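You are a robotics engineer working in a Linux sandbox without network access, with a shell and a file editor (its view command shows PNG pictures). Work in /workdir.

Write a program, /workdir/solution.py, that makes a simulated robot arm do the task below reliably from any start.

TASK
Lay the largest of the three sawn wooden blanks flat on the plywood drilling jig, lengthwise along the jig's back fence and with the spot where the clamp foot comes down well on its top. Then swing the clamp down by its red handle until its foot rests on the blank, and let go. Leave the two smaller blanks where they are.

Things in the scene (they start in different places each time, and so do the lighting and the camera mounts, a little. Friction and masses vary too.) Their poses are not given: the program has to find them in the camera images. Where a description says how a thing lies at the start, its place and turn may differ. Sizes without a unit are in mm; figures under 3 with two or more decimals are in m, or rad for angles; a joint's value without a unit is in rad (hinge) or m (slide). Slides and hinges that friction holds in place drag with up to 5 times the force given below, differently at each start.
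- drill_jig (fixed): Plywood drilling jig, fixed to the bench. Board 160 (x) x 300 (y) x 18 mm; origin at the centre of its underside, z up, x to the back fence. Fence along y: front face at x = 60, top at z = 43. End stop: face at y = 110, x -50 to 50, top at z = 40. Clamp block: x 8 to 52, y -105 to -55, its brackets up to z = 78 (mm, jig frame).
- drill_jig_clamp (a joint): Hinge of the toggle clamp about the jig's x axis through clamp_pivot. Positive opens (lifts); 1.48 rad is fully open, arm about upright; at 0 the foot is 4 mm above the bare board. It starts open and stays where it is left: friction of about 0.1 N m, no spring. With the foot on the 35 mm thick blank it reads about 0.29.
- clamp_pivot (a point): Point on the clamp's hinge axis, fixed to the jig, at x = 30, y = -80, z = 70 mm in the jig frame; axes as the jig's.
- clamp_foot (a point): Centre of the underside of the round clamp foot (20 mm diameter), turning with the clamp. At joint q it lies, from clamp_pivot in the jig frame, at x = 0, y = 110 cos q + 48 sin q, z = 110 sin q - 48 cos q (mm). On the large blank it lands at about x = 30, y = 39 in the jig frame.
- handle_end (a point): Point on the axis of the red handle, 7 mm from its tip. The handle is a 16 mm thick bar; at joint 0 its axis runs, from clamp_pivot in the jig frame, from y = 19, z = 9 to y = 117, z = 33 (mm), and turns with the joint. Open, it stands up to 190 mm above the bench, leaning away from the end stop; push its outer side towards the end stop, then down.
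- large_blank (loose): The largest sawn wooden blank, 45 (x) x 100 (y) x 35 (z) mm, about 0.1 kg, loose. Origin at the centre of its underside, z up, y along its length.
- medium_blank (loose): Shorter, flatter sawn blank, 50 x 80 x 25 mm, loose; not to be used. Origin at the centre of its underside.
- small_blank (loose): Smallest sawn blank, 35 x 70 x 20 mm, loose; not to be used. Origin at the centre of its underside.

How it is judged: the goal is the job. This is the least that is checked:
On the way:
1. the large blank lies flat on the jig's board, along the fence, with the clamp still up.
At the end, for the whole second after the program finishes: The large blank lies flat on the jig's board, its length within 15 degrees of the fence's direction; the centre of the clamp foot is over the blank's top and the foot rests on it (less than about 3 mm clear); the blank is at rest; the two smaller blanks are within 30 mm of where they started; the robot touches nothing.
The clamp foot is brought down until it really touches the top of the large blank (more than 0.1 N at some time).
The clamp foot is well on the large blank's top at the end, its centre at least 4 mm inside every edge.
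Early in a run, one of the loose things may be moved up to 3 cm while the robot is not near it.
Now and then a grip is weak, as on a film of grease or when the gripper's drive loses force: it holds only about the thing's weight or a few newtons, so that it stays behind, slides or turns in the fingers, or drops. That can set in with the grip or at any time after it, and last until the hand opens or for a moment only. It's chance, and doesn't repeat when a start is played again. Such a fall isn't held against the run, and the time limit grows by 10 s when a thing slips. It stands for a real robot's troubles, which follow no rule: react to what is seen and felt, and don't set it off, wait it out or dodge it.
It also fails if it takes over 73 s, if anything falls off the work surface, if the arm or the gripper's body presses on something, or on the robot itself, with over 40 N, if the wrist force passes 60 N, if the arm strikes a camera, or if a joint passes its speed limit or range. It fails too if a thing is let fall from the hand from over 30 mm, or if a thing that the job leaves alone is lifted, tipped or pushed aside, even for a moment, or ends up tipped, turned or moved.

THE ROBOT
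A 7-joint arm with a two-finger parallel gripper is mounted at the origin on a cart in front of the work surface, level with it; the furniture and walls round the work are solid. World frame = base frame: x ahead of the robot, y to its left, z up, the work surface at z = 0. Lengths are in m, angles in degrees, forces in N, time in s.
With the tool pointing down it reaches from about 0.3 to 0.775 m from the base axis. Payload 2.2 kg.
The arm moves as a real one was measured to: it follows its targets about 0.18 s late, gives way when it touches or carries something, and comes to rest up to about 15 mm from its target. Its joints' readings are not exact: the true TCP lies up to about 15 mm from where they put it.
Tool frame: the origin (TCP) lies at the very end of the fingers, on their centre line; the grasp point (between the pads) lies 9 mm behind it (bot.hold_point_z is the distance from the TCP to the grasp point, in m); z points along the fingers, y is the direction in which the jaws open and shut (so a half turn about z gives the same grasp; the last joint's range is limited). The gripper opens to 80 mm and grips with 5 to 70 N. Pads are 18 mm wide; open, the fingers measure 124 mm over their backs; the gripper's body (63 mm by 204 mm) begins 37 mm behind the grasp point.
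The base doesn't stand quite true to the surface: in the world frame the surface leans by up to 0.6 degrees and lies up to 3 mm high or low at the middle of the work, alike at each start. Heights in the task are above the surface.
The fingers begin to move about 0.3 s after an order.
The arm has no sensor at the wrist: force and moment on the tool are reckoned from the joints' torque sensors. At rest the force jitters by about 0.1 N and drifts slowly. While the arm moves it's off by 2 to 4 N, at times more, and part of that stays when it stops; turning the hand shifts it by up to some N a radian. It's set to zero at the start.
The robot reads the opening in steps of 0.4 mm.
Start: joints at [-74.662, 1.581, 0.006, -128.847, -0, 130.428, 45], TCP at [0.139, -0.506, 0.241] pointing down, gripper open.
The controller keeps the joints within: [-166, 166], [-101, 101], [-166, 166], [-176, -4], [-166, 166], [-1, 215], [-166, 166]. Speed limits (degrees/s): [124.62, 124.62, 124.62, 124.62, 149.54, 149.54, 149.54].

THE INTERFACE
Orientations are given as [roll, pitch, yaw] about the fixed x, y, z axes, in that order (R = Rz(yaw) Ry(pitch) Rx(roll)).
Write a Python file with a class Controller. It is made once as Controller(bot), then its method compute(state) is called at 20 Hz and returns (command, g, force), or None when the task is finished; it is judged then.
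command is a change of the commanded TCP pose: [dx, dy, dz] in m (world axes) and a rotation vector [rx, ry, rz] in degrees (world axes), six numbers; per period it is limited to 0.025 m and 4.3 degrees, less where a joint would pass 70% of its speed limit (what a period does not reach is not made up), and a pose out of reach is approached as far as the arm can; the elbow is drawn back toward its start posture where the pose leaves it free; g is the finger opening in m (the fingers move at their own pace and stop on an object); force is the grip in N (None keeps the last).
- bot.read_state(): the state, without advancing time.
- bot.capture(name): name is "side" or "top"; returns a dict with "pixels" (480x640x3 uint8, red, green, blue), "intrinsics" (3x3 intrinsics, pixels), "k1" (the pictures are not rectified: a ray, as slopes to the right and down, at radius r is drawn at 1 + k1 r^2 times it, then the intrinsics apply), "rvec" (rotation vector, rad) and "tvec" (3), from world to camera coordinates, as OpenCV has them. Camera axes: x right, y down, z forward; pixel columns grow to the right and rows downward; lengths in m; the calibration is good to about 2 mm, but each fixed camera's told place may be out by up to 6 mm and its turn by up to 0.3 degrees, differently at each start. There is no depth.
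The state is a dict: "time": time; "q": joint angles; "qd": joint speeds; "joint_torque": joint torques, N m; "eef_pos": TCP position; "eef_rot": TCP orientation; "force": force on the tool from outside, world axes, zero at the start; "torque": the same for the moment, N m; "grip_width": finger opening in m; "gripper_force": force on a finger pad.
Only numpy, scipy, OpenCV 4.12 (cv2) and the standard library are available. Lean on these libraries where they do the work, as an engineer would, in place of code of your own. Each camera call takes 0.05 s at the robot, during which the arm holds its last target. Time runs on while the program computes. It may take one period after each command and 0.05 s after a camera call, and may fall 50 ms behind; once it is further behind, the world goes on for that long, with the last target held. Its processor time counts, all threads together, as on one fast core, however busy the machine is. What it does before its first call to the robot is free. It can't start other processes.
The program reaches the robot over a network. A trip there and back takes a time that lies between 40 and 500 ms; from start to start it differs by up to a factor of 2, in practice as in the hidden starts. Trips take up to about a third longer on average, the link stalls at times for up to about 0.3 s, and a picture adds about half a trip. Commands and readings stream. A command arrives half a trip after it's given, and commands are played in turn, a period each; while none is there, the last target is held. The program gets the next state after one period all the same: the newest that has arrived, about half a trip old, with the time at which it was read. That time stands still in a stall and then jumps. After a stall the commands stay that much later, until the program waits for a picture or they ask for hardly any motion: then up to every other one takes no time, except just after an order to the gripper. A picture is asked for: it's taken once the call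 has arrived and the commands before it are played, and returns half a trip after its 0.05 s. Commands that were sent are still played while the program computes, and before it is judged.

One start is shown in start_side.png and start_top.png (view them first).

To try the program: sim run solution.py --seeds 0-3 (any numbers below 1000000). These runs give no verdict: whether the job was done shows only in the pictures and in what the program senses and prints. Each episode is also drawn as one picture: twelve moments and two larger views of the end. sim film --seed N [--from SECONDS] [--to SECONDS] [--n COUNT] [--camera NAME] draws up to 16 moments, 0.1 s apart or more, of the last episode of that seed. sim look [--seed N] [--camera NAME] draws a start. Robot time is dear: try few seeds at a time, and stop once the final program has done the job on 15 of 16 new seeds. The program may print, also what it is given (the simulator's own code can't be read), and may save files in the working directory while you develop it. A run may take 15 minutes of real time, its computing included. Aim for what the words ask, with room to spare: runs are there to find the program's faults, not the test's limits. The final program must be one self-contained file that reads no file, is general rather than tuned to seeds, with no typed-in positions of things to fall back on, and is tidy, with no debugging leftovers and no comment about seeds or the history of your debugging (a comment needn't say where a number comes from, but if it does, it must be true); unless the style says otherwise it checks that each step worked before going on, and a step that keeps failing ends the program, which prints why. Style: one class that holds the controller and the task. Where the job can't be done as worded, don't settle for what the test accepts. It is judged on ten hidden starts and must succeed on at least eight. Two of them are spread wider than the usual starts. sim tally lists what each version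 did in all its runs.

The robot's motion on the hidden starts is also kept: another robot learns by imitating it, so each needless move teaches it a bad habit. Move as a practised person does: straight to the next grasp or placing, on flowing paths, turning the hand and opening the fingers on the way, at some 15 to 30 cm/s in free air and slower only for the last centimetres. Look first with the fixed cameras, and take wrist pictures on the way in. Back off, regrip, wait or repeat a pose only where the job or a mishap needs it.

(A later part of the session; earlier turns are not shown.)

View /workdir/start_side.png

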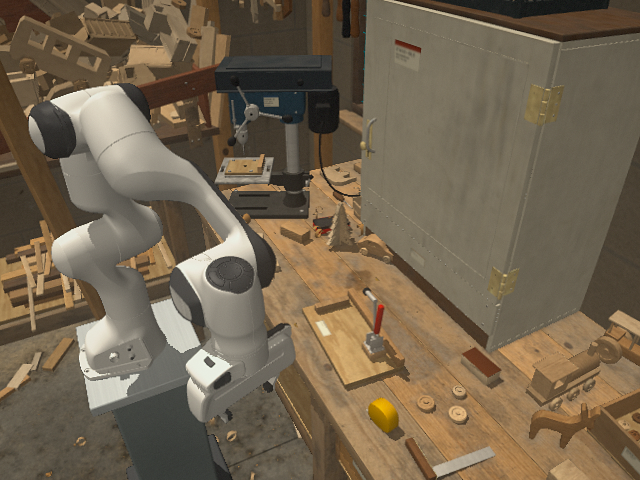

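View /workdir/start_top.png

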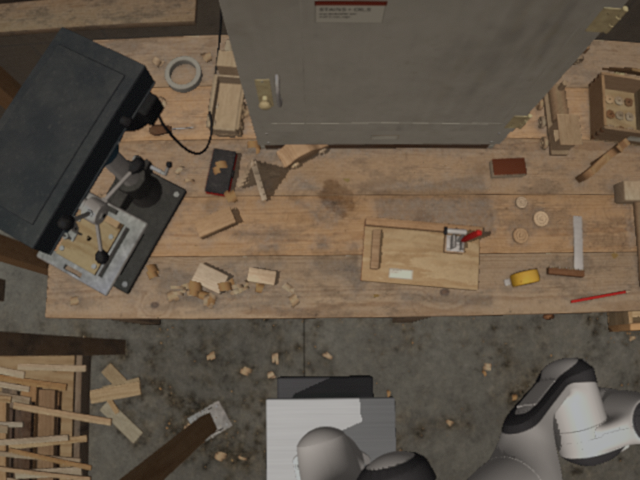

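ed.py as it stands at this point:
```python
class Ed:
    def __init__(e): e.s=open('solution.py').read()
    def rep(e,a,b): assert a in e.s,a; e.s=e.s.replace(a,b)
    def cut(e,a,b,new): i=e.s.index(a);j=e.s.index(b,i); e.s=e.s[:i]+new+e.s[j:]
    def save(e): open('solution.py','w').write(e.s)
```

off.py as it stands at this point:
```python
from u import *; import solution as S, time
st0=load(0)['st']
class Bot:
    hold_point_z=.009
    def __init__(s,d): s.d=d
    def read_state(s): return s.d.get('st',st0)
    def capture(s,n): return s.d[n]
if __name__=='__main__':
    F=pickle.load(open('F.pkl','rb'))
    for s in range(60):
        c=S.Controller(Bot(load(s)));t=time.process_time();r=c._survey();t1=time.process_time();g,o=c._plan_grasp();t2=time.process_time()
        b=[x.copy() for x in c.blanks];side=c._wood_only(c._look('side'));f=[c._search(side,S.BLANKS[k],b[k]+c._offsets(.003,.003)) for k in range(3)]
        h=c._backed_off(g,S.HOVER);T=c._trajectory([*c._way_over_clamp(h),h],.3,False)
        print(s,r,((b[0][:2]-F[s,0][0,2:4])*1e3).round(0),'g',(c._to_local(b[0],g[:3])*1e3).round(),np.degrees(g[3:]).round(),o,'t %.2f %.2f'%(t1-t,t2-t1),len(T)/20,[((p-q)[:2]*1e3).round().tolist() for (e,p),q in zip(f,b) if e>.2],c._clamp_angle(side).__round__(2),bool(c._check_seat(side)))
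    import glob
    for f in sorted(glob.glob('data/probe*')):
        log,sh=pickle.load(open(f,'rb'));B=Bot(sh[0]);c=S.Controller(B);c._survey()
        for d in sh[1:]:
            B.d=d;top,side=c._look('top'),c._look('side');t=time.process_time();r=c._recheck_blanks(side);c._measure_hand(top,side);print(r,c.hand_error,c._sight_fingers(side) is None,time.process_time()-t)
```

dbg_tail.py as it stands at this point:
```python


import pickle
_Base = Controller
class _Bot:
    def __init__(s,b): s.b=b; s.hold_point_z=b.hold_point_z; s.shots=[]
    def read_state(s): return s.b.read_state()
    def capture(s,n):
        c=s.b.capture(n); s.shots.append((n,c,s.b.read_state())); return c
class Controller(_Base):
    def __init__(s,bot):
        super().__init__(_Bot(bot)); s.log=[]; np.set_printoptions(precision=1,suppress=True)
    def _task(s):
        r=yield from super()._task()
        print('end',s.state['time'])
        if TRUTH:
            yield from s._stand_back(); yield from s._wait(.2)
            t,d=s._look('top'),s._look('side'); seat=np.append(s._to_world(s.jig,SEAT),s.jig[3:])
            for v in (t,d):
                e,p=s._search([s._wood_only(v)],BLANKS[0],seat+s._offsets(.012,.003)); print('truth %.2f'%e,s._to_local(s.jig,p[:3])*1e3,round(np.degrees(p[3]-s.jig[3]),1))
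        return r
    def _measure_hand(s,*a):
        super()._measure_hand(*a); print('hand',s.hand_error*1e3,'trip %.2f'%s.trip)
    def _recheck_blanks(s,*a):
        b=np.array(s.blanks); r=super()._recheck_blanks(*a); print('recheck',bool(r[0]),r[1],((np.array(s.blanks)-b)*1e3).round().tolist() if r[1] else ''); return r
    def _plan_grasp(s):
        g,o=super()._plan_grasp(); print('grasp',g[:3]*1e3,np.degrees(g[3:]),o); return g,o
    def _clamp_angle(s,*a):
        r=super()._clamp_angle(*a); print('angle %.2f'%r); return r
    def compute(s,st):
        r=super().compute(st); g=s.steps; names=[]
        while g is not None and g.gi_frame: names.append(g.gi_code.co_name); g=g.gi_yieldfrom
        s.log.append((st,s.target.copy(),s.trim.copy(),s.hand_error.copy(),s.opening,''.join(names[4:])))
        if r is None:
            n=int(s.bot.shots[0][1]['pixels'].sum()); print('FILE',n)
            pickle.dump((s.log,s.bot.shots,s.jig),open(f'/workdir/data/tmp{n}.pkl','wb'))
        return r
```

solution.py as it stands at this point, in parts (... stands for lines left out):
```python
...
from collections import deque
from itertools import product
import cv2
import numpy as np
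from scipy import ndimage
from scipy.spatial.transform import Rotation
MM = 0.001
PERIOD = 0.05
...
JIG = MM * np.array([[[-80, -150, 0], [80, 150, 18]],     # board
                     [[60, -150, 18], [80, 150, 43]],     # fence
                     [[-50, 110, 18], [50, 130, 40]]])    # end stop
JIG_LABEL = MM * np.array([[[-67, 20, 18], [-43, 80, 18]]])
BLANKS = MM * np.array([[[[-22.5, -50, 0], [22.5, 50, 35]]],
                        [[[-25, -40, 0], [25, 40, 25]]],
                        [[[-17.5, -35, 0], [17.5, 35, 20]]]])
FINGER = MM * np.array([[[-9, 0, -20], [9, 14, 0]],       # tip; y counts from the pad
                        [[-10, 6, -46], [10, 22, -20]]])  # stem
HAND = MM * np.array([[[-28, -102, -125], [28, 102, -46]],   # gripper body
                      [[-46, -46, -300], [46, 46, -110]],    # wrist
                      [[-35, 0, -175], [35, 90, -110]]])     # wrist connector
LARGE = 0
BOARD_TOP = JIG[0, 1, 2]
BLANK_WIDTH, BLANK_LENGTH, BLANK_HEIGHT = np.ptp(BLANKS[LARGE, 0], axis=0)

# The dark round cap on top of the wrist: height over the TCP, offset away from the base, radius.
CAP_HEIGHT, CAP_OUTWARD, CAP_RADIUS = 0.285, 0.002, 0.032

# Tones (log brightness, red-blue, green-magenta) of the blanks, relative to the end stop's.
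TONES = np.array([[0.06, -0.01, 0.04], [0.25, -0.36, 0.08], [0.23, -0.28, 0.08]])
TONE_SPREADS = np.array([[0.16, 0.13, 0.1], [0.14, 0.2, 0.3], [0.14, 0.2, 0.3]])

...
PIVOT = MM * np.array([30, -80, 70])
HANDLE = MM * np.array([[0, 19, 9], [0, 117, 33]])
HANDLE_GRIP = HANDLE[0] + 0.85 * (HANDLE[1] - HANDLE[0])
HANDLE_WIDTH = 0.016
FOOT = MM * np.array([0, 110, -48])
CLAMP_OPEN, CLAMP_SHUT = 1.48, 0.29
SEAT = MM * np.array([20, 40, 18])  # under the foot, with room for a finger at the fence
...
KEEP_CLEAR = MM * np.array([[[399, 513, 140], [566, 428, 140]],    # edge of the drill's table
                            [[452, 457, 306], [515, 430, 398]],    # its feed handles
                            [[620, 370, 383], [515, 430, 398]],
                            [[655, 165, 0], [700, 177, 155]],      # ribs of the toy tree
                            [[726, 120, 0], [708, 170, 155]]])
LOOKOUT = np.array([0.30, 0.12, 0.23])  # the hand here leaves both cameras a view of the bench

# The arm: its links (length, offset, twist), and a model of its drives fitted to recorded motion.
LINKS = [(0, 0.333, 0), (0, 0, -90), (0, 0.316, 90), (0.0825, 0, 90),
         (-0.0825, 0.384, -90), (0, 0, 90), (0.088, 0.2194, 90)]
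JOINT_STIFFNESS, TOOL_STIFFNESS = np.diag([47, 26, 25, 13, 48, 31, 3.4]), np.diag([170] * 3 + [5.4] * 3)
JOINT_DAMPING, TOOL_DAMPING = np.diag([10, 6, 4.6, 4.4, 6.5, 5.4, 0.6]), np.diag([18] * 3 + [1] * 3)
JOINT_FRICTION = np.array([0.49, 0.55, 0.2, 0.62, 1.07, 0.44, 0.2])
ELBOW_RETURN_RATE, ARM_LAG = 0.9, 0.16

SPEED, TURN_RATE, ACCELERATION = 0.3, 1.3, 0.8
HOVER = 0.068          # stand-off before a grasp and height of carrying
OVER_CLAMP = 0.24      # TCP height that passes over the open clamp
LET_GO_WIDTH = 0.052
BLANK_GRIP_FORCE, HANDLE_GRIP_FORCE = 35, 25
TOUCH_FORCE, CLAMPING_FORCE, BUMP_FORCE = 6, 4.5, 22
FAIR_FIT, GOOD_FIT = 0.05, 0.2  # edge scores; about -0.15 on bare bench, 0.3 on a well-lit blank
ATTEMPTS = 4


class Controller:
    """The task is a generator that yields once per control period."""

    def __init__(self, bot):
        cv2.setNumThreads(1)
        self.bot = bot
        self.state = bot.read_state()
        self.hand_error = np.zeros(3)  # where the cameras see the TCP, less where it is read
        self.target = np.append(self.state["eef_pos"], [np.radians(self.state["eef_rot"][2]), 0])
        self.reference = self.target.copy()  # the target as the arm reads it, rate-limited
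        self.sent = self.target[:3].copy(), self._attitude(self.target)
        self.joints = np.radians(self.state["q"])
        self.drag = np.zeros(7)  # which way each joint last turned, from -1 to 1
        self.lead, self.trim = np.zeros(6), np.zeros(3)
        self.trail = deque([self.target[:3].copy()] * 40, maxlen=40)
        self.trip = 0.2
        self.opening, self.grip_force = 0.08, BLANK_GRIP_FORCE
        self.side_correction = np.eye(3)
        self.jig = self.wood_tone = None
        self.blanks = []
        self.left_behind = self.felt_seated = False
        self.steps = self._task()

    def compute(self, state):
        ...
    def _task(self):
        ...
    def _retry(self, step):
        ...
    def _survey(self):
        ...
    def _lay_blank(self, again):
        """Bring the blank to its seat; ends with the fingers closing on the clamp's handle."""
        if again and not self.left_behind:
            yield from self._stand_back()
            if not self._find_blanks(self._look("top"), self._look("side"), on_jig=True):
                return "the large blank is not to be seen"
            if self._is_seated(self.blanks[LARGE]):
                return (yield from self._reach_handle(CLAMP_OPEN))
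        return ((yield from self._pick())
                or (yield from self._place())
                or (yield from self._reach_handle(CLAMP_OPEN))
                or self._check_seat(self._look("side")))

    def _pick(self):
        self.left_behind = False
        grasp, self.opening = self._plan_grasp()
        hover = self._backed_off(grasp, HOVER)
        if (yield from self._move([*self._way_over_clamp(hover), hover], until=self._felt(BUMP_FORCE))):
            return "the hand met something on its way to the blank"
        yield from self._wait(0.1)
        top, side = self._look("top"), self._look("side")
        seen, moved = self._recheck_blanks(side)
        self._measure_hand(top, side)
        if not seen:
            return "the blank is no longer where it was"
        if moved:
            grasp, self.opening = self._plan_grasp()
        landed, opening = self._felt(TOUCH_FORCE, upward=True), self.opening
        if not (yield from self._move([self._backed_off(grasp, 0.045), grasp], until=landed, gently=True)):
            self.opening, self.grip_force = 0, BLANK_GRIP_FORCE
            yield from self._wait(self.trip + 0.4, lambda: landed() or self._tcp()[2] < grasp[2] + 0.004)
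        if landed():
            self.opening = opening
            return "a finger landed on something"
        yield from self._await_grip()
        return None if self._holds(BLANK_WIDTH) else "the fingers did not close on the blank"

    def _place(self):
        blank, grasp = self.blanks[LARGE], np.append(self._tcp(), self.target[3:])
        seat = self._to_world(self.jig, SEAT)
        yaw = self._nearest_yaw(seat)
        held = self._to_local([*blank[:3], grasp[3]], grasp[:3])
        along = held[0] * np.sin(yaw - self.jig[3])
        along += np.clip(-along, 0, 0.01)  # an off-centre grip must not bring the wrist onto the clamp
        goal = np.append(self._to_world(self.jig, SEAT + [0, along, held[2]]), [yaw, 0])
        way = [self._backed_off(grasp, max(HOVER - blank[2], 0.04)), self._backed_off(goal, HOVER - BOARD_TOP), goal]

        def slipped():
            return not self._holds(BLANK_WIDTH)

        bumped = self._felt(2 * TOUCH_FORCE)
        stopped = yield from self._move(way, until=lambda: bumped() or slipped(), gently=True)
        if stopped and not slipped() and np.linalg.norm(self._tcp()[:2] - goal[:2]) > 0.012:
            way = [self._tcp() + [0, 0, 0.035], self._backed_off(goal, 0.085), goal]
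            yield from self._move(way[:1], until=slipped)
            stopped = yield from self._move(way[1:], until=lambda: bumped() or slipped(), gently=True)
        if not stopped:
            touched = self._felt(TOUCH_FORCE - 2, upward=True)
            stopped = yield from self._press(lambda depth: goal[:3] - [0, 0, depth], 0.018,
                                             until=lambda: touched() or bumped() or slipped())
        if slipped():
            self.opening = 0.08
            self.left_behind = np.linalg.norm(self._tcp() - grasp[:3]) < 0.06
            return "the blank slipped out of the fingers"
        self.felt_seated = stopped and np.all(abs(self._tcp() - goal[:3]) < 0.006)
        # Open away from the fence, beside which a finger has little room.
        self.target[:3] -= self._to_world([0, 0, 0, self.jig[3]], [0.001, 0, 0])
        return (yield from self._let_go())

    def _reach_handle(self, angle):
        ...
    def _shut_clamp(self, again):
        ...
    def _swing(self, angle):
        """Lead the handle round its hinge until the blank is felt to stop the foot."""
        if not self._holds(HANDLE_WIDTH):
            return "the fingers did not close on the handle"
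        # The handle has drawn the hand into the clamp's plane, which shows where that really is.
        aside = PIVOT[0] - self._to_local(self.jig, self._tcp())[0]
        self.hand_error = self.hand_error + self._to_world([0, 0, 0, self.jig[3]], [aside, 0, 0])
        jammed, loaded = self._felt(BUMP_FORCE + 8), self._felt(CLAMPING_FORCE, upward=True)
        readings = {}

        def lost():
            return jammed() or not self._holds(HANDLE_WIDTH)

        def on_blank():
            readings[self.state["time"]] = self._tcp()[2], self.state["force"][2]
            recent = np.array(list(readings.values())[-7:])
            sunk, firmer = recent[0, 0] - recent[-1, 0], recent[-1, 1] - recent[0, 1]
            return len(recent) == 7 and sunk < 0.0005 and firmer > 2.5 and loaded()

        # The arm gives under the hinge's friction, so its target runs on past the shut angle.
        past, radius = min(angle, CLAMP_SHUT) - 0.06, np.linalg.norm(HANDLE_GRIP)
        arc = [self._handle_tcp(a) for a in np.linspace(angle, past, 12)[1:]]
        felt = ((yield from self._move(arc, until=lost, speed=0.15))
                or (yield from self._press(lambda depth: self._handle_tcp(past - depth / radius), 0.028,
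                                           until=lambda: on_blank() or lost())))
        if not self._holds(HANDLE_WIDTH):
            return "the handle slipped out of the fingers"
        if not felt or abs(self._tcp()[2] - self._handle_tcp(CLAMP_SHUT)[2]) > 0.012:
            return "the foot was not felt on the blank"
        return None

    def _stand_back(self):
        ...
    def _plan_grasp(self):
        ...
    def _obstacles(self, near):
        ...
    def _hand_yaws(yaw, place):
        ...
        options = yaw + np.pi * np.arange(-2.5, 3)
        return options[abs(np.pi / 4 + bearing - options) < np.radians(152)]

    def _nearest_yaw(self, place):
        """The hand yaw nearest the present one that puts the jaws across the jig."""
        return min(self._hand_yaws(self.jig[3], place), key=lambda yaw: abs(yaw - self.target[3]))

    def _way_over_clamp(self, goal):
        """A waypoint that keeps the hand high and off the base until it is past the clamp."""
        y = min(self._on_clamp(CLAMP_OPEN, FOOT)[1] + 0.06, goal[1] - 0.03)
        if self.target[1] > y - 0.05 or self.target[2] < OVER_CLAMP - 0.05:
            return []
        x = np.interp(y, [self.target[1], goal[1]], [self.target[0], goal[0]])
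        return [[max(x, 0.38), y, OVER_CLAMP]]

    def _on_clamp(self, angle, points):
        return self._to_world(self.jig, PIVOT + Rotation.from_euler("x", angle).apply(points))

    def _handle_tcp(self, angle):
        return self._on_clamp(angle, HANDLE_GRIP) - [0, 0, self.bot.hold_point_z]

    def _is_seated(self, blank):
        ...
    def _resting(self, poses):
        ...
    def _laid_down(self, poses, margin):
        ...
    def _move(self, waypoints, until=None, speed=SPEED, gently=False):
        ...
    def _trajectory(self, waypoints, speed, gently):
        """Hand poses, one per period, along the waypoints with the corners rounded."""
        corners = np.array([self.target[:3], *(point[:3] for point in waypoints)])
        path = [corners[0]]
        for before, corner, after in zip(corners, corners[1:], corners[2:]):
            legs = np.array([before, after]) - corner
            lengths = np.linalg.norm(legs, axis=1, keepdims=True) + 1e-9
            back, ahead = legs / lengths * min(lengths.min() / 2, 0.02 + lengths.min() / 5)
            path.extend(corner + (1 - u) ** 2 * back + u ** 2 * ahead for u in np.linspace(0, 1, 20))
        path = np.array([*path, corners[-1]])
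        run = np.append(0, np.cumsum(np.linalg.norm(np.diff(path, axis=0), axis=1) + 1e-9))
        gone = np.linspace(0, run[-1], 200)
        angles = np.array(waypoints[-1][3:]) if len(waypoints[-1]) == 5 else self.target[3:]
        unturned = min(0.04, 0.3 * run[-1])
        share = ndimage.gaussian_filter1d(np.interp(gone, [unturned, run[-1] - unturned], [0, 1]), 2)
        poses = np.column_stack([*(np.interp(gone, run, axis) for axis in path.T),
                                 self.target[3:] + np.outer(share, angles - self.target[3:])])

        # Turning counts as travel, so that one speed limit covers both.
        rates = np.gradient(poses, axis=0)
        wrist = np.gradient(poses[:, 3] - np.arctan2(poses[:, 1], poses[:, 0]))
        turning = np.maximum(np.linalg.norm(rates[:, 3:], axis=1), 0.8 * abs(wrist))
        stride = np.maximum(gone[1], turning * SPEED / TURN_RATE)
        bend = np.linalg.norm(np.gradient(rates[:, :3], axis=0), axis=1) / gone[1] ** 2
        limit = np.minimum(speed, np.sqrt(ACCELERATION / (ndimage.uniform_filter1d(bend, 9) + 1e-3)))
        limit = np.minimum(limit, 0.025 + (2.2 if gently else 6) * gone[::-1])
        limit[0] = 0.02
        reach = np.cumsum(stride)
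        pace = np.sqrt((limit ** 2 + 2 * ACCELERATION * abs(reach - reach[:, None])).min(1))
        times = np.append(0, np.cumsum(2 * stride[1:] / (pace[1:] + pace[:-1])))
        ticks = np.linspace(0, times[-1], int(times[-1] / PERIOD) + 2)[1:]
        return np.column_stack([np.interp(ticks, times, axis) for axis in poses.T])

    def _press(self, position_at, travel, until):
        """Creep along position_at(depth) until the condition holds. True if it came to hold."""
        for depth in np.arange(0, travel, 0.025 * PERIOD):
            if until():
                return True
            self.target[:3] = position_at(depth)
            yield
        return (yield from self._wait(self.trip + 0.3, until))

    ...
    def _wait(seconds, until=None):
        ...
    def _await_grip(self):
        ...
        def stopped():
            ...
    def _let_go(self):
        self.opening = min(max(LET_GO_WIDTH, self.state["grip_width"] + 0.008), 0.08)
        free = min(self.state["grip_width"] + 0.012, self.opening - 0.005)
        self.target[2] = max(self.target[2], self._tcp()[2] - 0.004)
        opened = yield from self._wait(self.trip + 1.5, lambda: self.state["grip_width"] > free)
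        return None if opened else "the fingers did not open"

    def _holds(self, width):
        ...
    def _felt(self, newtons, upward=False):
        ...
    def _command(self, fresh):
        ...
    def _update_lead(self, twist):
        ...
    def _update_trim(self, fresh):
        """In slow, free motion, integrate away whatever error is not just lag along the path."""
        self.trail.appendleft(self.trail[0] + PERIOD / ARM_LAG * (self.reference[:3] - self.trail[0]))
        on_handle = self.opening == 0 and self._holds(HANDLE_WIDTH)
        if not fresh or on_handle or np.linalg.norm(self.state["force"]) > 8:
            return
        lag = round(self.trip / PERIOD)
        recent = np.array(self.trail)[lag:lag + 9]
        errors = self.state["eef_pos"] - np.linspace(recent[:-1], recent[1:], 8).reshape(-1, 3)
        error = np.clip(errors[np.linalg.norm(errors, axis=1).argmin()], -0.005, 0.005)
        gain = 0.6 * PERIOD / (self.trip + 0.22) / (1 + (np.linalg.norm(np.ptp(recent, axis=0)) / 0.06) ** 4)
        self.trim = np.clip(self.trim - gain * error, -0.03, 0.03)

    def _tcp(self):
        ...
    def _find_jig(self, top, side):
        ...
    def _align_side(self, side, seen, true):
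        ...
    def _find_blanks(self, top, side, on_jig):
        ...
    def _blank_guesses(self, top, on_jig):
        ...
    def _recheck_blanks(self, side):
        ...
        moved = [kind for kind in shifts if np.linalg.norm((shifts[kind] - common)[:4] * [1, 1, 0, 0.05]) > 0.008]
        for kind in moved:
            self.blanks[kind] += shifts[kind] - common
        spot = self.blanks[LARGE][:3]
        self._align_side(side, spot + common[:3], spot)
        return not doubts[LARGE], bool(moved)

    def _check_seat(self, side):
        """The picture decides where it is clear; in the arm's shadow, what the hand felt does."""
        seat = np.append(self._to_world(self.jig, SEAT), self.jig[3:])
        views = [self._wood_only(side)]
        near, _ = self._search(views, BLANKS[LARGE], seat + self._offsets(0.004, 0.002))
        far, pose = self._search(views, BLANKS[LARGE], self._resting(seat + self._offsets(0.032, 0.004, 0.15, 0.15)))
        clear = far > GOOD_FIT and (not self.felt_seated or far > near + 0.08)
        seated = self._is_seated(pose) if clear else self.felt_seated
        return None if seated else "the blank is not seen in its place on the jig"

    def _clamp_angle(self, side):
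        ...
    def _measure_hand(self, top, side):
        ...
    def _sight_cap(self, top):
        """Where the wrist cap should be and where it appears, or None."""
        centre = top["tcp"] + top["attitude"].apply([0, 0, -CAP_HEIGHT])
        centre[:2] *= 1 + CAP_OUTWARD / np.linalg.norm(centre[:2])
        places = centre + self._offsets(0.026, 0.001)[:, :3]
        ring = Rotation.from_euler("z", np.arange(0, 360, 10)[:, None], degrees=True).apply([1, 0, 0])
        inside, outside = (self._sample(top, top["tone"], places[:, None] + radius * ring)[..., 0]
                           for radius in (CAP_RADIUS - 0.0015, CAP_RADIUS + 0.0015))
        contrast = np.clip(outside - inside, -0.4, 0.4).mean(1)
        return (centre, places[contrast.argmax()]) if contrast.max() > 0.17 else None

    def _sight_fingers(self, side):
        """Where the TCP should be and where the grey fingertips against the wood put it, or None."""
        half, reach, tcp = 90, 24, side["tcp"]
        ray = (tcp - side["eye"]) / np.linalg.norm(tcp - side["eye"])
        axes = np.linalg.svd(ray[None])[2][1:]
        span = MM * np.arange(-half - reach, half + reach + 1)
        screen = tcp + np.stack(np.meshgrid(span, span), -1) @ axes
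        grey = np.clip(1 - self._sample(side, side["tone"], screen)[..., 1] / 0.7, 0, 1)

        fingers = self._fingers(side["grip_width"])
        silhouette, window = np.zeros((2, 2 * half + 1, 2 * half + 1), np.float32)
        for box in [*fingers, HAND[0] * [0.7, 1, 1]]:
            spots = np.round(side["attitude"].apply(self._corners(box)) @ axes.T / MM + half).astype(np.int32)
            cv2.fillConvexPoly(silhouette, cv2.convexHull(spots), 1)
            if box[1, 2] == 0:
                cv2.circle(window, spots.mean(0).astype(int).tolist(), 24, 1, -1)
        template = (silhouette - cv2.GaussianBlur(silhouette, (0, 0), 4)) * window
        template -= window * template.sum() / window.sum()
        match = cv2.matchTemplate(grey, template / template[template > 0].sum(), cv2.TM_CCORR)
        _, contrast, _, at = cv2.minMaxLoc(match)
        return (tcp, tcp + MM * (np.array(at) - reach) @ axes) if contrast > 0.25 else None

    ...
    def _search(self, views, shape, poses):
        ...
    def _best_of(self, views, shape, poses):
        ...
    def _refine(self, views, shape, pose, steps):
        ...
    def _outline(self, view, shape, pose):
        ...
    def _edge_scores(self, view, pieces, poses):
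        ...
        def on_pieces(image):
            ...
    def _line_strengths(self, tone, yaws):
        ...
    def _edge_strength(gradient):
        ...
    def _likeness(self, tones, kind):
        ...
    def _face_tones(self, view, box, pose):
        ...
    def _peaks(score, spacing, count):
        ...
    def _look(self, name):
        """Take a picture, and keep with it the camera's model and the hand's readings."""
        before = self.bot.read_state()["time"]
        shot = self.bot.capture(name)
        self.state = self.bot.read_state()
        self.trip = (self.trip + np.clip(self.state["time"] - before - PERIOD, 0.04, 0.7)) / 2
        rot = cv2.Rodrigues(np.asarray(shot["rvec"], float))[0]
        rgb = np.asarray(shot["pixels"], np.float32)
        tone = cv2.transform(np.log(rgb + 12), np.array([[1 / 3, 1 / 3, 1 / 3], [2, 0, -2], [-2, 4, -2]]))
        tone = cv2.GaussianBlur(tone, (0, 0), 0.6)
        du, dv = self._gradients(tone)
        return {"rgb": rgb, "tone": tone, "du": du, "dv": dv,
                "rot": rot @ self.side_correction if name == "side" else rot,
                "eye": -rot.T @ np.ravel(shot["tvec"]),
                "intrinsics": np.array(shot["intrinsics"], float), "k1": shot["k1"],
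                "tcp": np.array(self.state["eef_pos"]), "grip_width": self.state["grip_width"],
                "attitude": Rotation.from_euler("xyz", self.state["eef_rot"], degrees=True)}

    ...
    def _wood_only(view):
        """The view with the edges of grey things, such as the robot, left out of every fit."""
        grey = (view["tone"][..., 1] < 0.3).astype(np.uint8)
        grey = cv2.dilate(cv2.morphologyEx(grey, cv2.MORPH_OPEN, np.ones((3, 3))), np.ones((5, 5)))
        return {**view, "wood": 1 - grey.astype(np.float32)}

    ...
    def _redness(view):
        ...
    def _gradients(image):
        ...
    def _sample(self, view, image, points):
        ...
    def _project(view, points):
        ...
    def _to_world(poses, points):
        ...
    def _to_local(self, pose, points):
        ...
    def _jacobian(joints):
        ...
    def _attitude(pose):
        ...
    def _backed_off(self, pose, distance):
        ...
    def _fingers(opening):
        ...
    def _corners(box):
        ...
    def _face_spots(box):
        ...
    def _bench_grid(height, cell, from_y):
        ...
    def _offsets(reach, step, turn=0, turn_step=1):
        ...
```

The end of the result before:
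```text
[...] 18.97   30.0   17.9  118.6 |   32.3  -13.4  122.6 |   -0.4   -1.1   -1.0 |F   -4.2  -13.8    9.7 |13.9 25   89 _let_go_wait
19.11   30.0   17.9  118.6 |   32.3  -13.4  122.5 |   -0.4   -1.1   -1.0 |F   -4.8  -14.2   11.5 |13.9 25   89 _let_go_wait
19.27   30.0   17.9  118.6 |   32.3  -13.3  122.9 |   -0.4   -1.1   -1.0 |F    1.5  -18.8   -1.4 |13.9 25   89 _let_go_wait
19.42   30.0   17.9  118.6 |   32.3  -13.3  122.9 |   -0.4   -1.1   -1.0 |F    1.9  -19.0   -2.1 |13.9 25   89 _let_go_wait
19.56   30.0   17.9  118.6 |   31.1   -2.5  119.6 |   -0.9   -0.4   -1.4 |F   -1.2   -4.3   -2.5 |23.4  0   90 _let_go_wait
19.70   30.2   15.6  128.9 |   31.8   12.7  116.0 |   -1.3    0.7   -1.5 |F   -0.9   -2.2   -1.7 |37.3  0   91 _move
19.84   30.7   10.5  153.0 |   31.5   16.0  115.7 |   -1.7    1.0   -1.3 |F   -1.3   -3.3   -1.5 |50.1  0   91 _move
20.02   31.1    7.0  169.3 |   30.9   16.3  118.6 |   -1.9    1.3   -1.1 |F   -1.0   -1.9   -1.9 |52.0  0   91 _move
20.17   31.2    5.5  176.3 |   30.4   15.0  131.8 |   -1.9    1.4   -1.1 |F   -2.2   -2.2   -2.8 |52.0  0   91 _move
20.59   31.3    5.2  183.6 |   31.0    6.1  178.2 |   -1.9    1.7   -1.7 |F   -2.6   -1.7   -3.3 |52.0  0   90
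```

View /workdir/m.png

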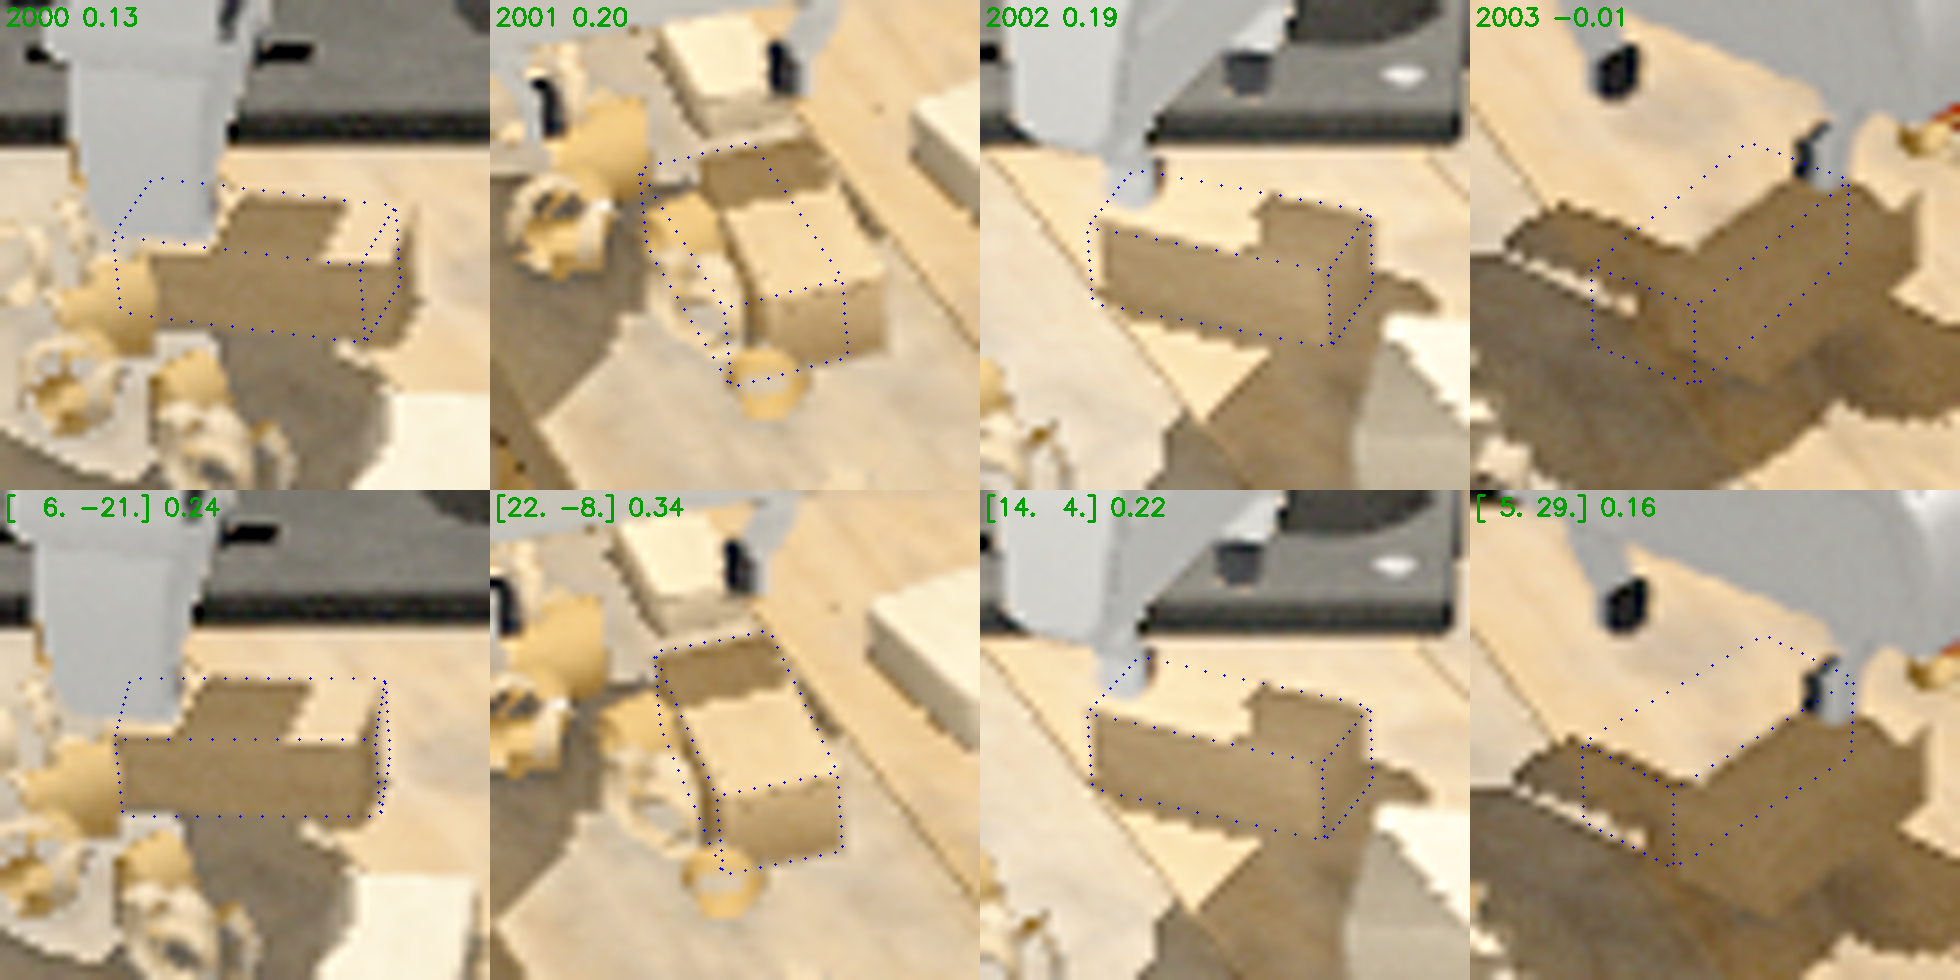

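```bash
cd /workdir; python3 - <<'E'
from ed import Ed
e=Ed()
e.cut("# The dark round cap","\n# Tones",'''# The dark round cap on top of the wrist: its height over the TCP, its radius, and how far it
# appears to lie outward and to the left of the tool's axis.
CAP_HEIGHT, CAP_RADIUS, CAP_OFFSET = 0.285, 0.032, MM * np.array([2, -8, 0])
''')
e.rep("        centre[:2] *= 1 + CAP_OUTWARD / np.linalg.norm(centre[:2])\n","        centre = self._to_world([*centre, np.arctan2(centre[1], centre[0])], CAP_OFFSET)\n")
e.rep("self.hand_error = np.zeros(3)","self.hand_error = np.array([0, 0, -ARM_SAG])")
e.rep('self.target = np.append(self.state["eef_pos"],','self.target = np.append(self._tcp(),')
e.rep("self.reference = self.target.copy()  #",'self.reference = np.append(self.state["eef_pos"], self.target[3:])  #')
e.rep("self.sent = self.target[:3].copy()","self.sent = self.reference[:3]");e.rep("deque([self.target[:3].copy()]","deque([self.reference[:3]]")
e.rep("ELBOW_RETURN_RATE, ARM_LAG = 0.9, 0.16","""ELBOW_RETURN_RATE, ARM_LAG, ARM_SAG = 0.9, 0.16, 0.006
# Centres of balls that cover the wrist and forearm: outward, to the left and up from the TCP.
FOREARM = MM * np.array([[0, 0, 170], [0, 0, 260], [-88, -10, 220], [-88, 85, 220], [-150, 70, 330], [-150, 0, 330]])""")
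e.cut("        self.left_behind = False\n        grasp","            self.opening, self.grip_force = 0, BLANK",'''        grasp, self.opening = self._plan_grasp()
        way = [self._backed_off(grasp, HOVER), grasp]
        opening, bumped, landed = self.opening, self._felt(BUMP_FORCE), self._felt(TOUCH_FORCE + 2, upward=True)
        stopped = yield from self._move(way, until=lambda: bumped() or landed(), gently=True)
        if not stopped:
''')
e.rep("        if landed():\n","        if stopped or landed():\n")
e.cut("        if again and not self.left","            yield from self._stand_back()",'''        left_behind, self.left_behind = self.left_behind, False
        if not again or left_behind:
            if trouble := (yield from self._approach()):
                return trouble
        else:
''')
e.rep('''    def _pick(self):
''','''    def _approach(self):
        """Go as near the blank as the cameras allow, and look again at the blanks and at the hand."""
        grasp, self.opening = self._plan_grasp()
        vantage = self._vantage(grasp)
        if (yield from self._move([*self._way_over_clamp(vantage), vantage], until=self._felt(BUMP_FORCE))):
            return "the hand met something on its way to the blank"
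        top, side = self._look("top"), self._look("side")
        seen = self._follow_blanks(top, side)
        self._measure_hand(top, side)
        return None if seen else "the blank is not clearly seen"

    def _pick(self):
''')
e.rep('''            if not self._find_blanks(self._look("top"), self._look("side"), on_jig=True):''','''            if not self._find_blanks(self._look("top"), self._look("side"), on_jig=True):''')
e.cut("    def _way_over_clamp","    def _on_clamp",'''    def _vantage(self, grasp):
        """The hand pose on the way to a grasp, close to it, from which the arm hides least of the blank."""
        blank, best = self.blanks[LARGE][:3], (np.inf, None)
        clamp = self._on_clamp(CLAMP_OPEN, [FOOT, HANDLE[1]])
        for distance, heading in product((0.14, 0.17, 0.2, 0.23), np.radians(np.arange(170, 275, 10))):
            spot = np.array([blank[0] + distance * np.cos(heading), blank[1] + distance * np.sin(heading), 0.12])
            if np.linalg.norm(spot[:2]) < 0.305 or np.linalg.norm((clamp - spot)[:, :2], axis=1).min() < 0.15:
                continue
            yaw = grasp[3] + np.clip(self.target[3] - grasp[3], -0.3, 0.3)
            balls = np.vstack([self._to_world([*spot, np.arctan2(spot[1], spot[0])], FOREARM),
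                               self._to_world([*spot, yaw], [[0, y, 0.08] for y in (-0.06, 0, 0.06)])])
            cost = np.linalg.norm(spot - self.target[:3]) + 2 * distance
            for eye in self.eyes.values():
                apart = np.linalg.norm(np.cross(balls - eye, blank - eye), axis=1) - 0.05 * np.linalg.norm(blank - eye)
                cost += 10 * max(0.055 - (apart / np.linalg.norm(balls - eye, axis=1)).min(), 0)
            if cost < best[0]:
                best = (cost, np.append(spot, [yaw, 0]))
        return best[1] if np.isfinite(best[0]) else np.append(LOOKOUT, [grasp[3], 0])

    def _way_over_clamp(self, goal):
        """A waypoint that keeps the hand high and off the base until it is past the clamp."""
        y = min(self._on_clamp(CLAMP_OPEN, FOOT)[1] + 0.03, goal[1] - 0.15)
        if self.target[1] > y - 0.05 or self.target[2] < OVER_CLAMP - 0.05:
            return []
        x = np.interp(y, [self.target[1], goal[1]], [self.target[0], goal[0]])
        return [[max(x, 0.32), y, OVER_CLAMP]]

''')
e.rep("        self.side_correction = np.eye(3)\n","        self.eyes, self.side_correction = {}, np.eye(3)\n")
e.rep('''"eye": -rot.T @ np.ravel(shot["tvec"]),''','''"eye": self.eyes[name],''')
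e.rep('''        rgb = np.asarray(shot''','''        self.eyes[name] = -rot.T @ np.ravel(shot["tvec"])
        # The readings are a period newer than the picture.
        velocity = self._jacobian(np.radians(self.state["q"]))[:3] @ np.radians(self.state["qd"])
        rgb = np.asarray(shot''')
e.rep('np.array(self.state["eef_pos"]), "grip','self.state["eef_pos"] - PERIOD * velocity, "grip')
e.cut("    def _recheck_blanks","    def _check_seat",'''    def _follow_blanks(self, top, side):
        """Find the blanks again near where they were. True if the large one shows clearly."""
        scores, gaps = [], []
        views = [self._wood_only(top), self._wood_only(side)]
        for kind, shape in enumerate(BLANKS):
            score, pose = self._search(views, shape, self.blanks[kind] + self._offsets(0.036, 0.004, 0.3, 0.1))
            (top_score, from_top), (side_score, from_side) = (
                self._refine([view], shape, pose, (0.002, 0.0007)) for view in views)
            if min(top_score, side_score) > FAIR_FIT:
                gaps.append((from_side - from_top)[:3])
            self.blanks[kind] = from_top if top_score > GOOD_FIT else pose
            scores.append(max(score, top_score - 0.05))
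        if gaps:
            spot = self.blanks[LARGE][:3]
            self._align_side(side, spot + np.median(gaps, axis=0), spot)
        return scores[LARGE] > FAIR_FIT

''')
e.rep("FAIR_FIT, GOOD_FIT = 0.05, 0.2","FAIR_FIT, GOOD_FIT = 0.13, 0.2")
e.rep("if contrast > 0.25 else","if contrast > 0.2 else")
e.rep('view["tone"][..., 1] < 0.3)','view["tone"][..., 1] < 0.22)')
e.rep('''        on_handle = self.opening == 0 and self._holds(HANDLE_WIDTH)
        if not fresh or on_handle or np.linalg.norm(self.state["force"]) > 8:''','''        if self.in_contact or not fresh:''')
e.rep("self.left_behind = self.felt_seated = False","self.in_contact = self.left_behind = self.felt_seated = False")
e.rep('''        for depth in np.arange(0, travel''','''        self.in_contact = True
        for depth in np.arange(0, travel''')
e.rep("        # The handle has drawn","        self.in_contact = True\n        # The handle has drawn")
e.rep('''        return None if opened''','''        self.in_contact = False
        return None if opened''')
e.rep("            self.opening = 0.08\n","            self.opening, self.in_contact = 0.08, False\n")
e.rep("unturned = min(0.04, 0.3 * run[-1])","unturned = min(0.04, 0.2 * run[-1])")
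e.rep("[unturned, run[-1] - unturned]","[unturned, run[-1] - (2 if gently else 1) * unturned]")
e.save()
s=open('dbg_tail.py').read();i=s.index("    def _recheck");j=s.index("    def _plan")
s=s[:i]+'''    def _follow_blanks(s,*a):
        b=np.array(s.blanks); r=super()._follow_blanks(*a); p=s.blanks[0]
        print('follow',bool(r),['%.2f'%s._edge_scores(s._wood_only(v),s._outline(v,BLANKS[0],p),p[None])[0] for v in a],((np.array(s.blanks)-b)[:,[0,1,3]]*[1e3,1e3,57]).round().astype(int).tolist(),'cap/fing',bool(s._sight_cap(a[0])),bool(s._sight_fingers(a[1]))); return r
    def _let_go(s):
        print('letgo %.1f'%s.state['time'],s._to_local(s.jig,s._tcp())*1e3,'he',s.hand_error*1e3,'F',s._to_local([0,0,0,s.jig[3]],s.state['force']-s.log[-45 if s._holds(.016) else -20][0]['force']),s.state['grip_width']); return (yield from super()._let_go())
'''+s[j:]
open('dbg_tail.py','w').write(s)
E
cat > clr.py <<'E'
from off import *
def clear(c,T,o,P):
    B=np.concatenate([c._fingers(o),S.HAND]);m=9
    for p in T:
        l=c._attitude(p).inv().apply(P-p[:3])[:,None];m=min(m,np.linalg.norm(np.maximum(np.maximum(B[:,0]-l,l-B[:,1]),0),axis=2).min())
    return round(m*1e3)
for s in range(60):
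    c=S.Controller(Bot(load(s)));c._survey();g,o=c._plan_grasp();v=c._vantage(g)
    T=c._trajectory([*c._way_over_clamp(v),v],.3,False);c.target=v;h=c._backed_off(g,S.HOVER);T2=c._trajectory([h,g],.3,True);c.target=g
    p=np.r_[c._to_world(c.jig,S.SEAT+[0,0,.018]),c._nearest_yaw(c.jig),0];T3=c._trajectory([h,c._backed_off(p,.05),p],.3,True)
    K=np.vstack([np.linspace(a,b,30) for a,b in S.KEEP_CLEAR]);C=np.vstack([c._on_clamp(1.48,np.linspace(a,b,15)) for a,b in(S.HANDLE*1.06,(S.FOOT+[0,.01,0],S.HANDLE[1]),(S.FOOT-[.01,.01,0],S.FOOT+[.01,0,0]))])
    w=c._wood_only(c._look('top'));wd=[c._sample(w,w['wood'],c._to_world(b,c._outline(w,sh,b))).mean().round(1) for b,sh in zip(c.blanks,S.BLANKS)]
    print(s,g[:2].round(2),np.degrees(g[3:]).round(),o,v[:2].round(2),'d %.2f rmin %.2f'%(np.hypot(*(v-g)[:2]),np.hypot(*T[:,:2].T).min()),len(T)/20,len(T2)/20,'fix',[clear(c,t,o,K) for t in(T2,T3)],'clamp',[clear(c,t,o,C) for t in(T,T2,T3)],min(wd))
E
OMP_NUM_THREADS=1 python3 clr.py
```

```text
0 [0.5  0.36] [-35.  17.] 0.078 [0.36 0.36] d 0.14 rmin 0.31 3.5 1.6 fix [17, 17] clamp [146, 305, 15] 1.0
1 [0.44 0.26] [83.  0.] 0.078 [0.29 0.18] d 0.17 rmin 0.31 2.95 1.7 fix [129, 96] clamp [211, 283, 15] 1.0
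2 [0.55 0.31] [-52.   0.] 0.078 [0.38 0.16] d 0.23 rmin 0.34 2.9 1.9 fix [36, 16] clamp [213, 336, 15] 1.0
3 [0.55 0.18] [31.  0.] 0.078 [0.38 0.15] d 0.17 rmin 0.35 2.85 1.7 fix [72, 73] clamp [185, 263, 15] 1.0
4 [0.48 0.05] [60.  0.] 0.078 [ 0.33 -0.01] d 0.17 rmin 0.33 2.4 1.7 fix [167, 167] clamp [141, 171, 15] 1.0
5 [0.53 0.22] [-65.   0.] 0.066 [0.37 0.09] d 0.20 rmin 0.35 2.7 1.8 fix [79, 43] clamp [235, 329, 15] 1.0
6 [0.46 0.21] [24.  0.] 0.078 [0.31 0.13] d 0.17 rmin 0.32 2.8 1.7 fix [146, 147] clamp [159, 258, 15] 1.0
7 [0.62 0.1 ] [-68.  17.] 0.078 [0.44 0.02] d 0.20 rmin 0.38 2.55 1.7 fix [13, 13] clamp [108, 213, 15] 1.0
Traceback (most recent call last):
  File "/workdir/clr.py", line 8, in <module>
    c=S.Controller(Bot(load(s)));c._survey();g,o=c._plan_grasp();v=c._vantage(g)
                                                 ~~~~~~~~~~~~~^^
  File "/workdir/solution.py", line 292, in _plan_grasp
    blank = self.blanks[LARGE]
            ~~~~~~~~~~~^^^^^^^
IndexError: list index out of range
```

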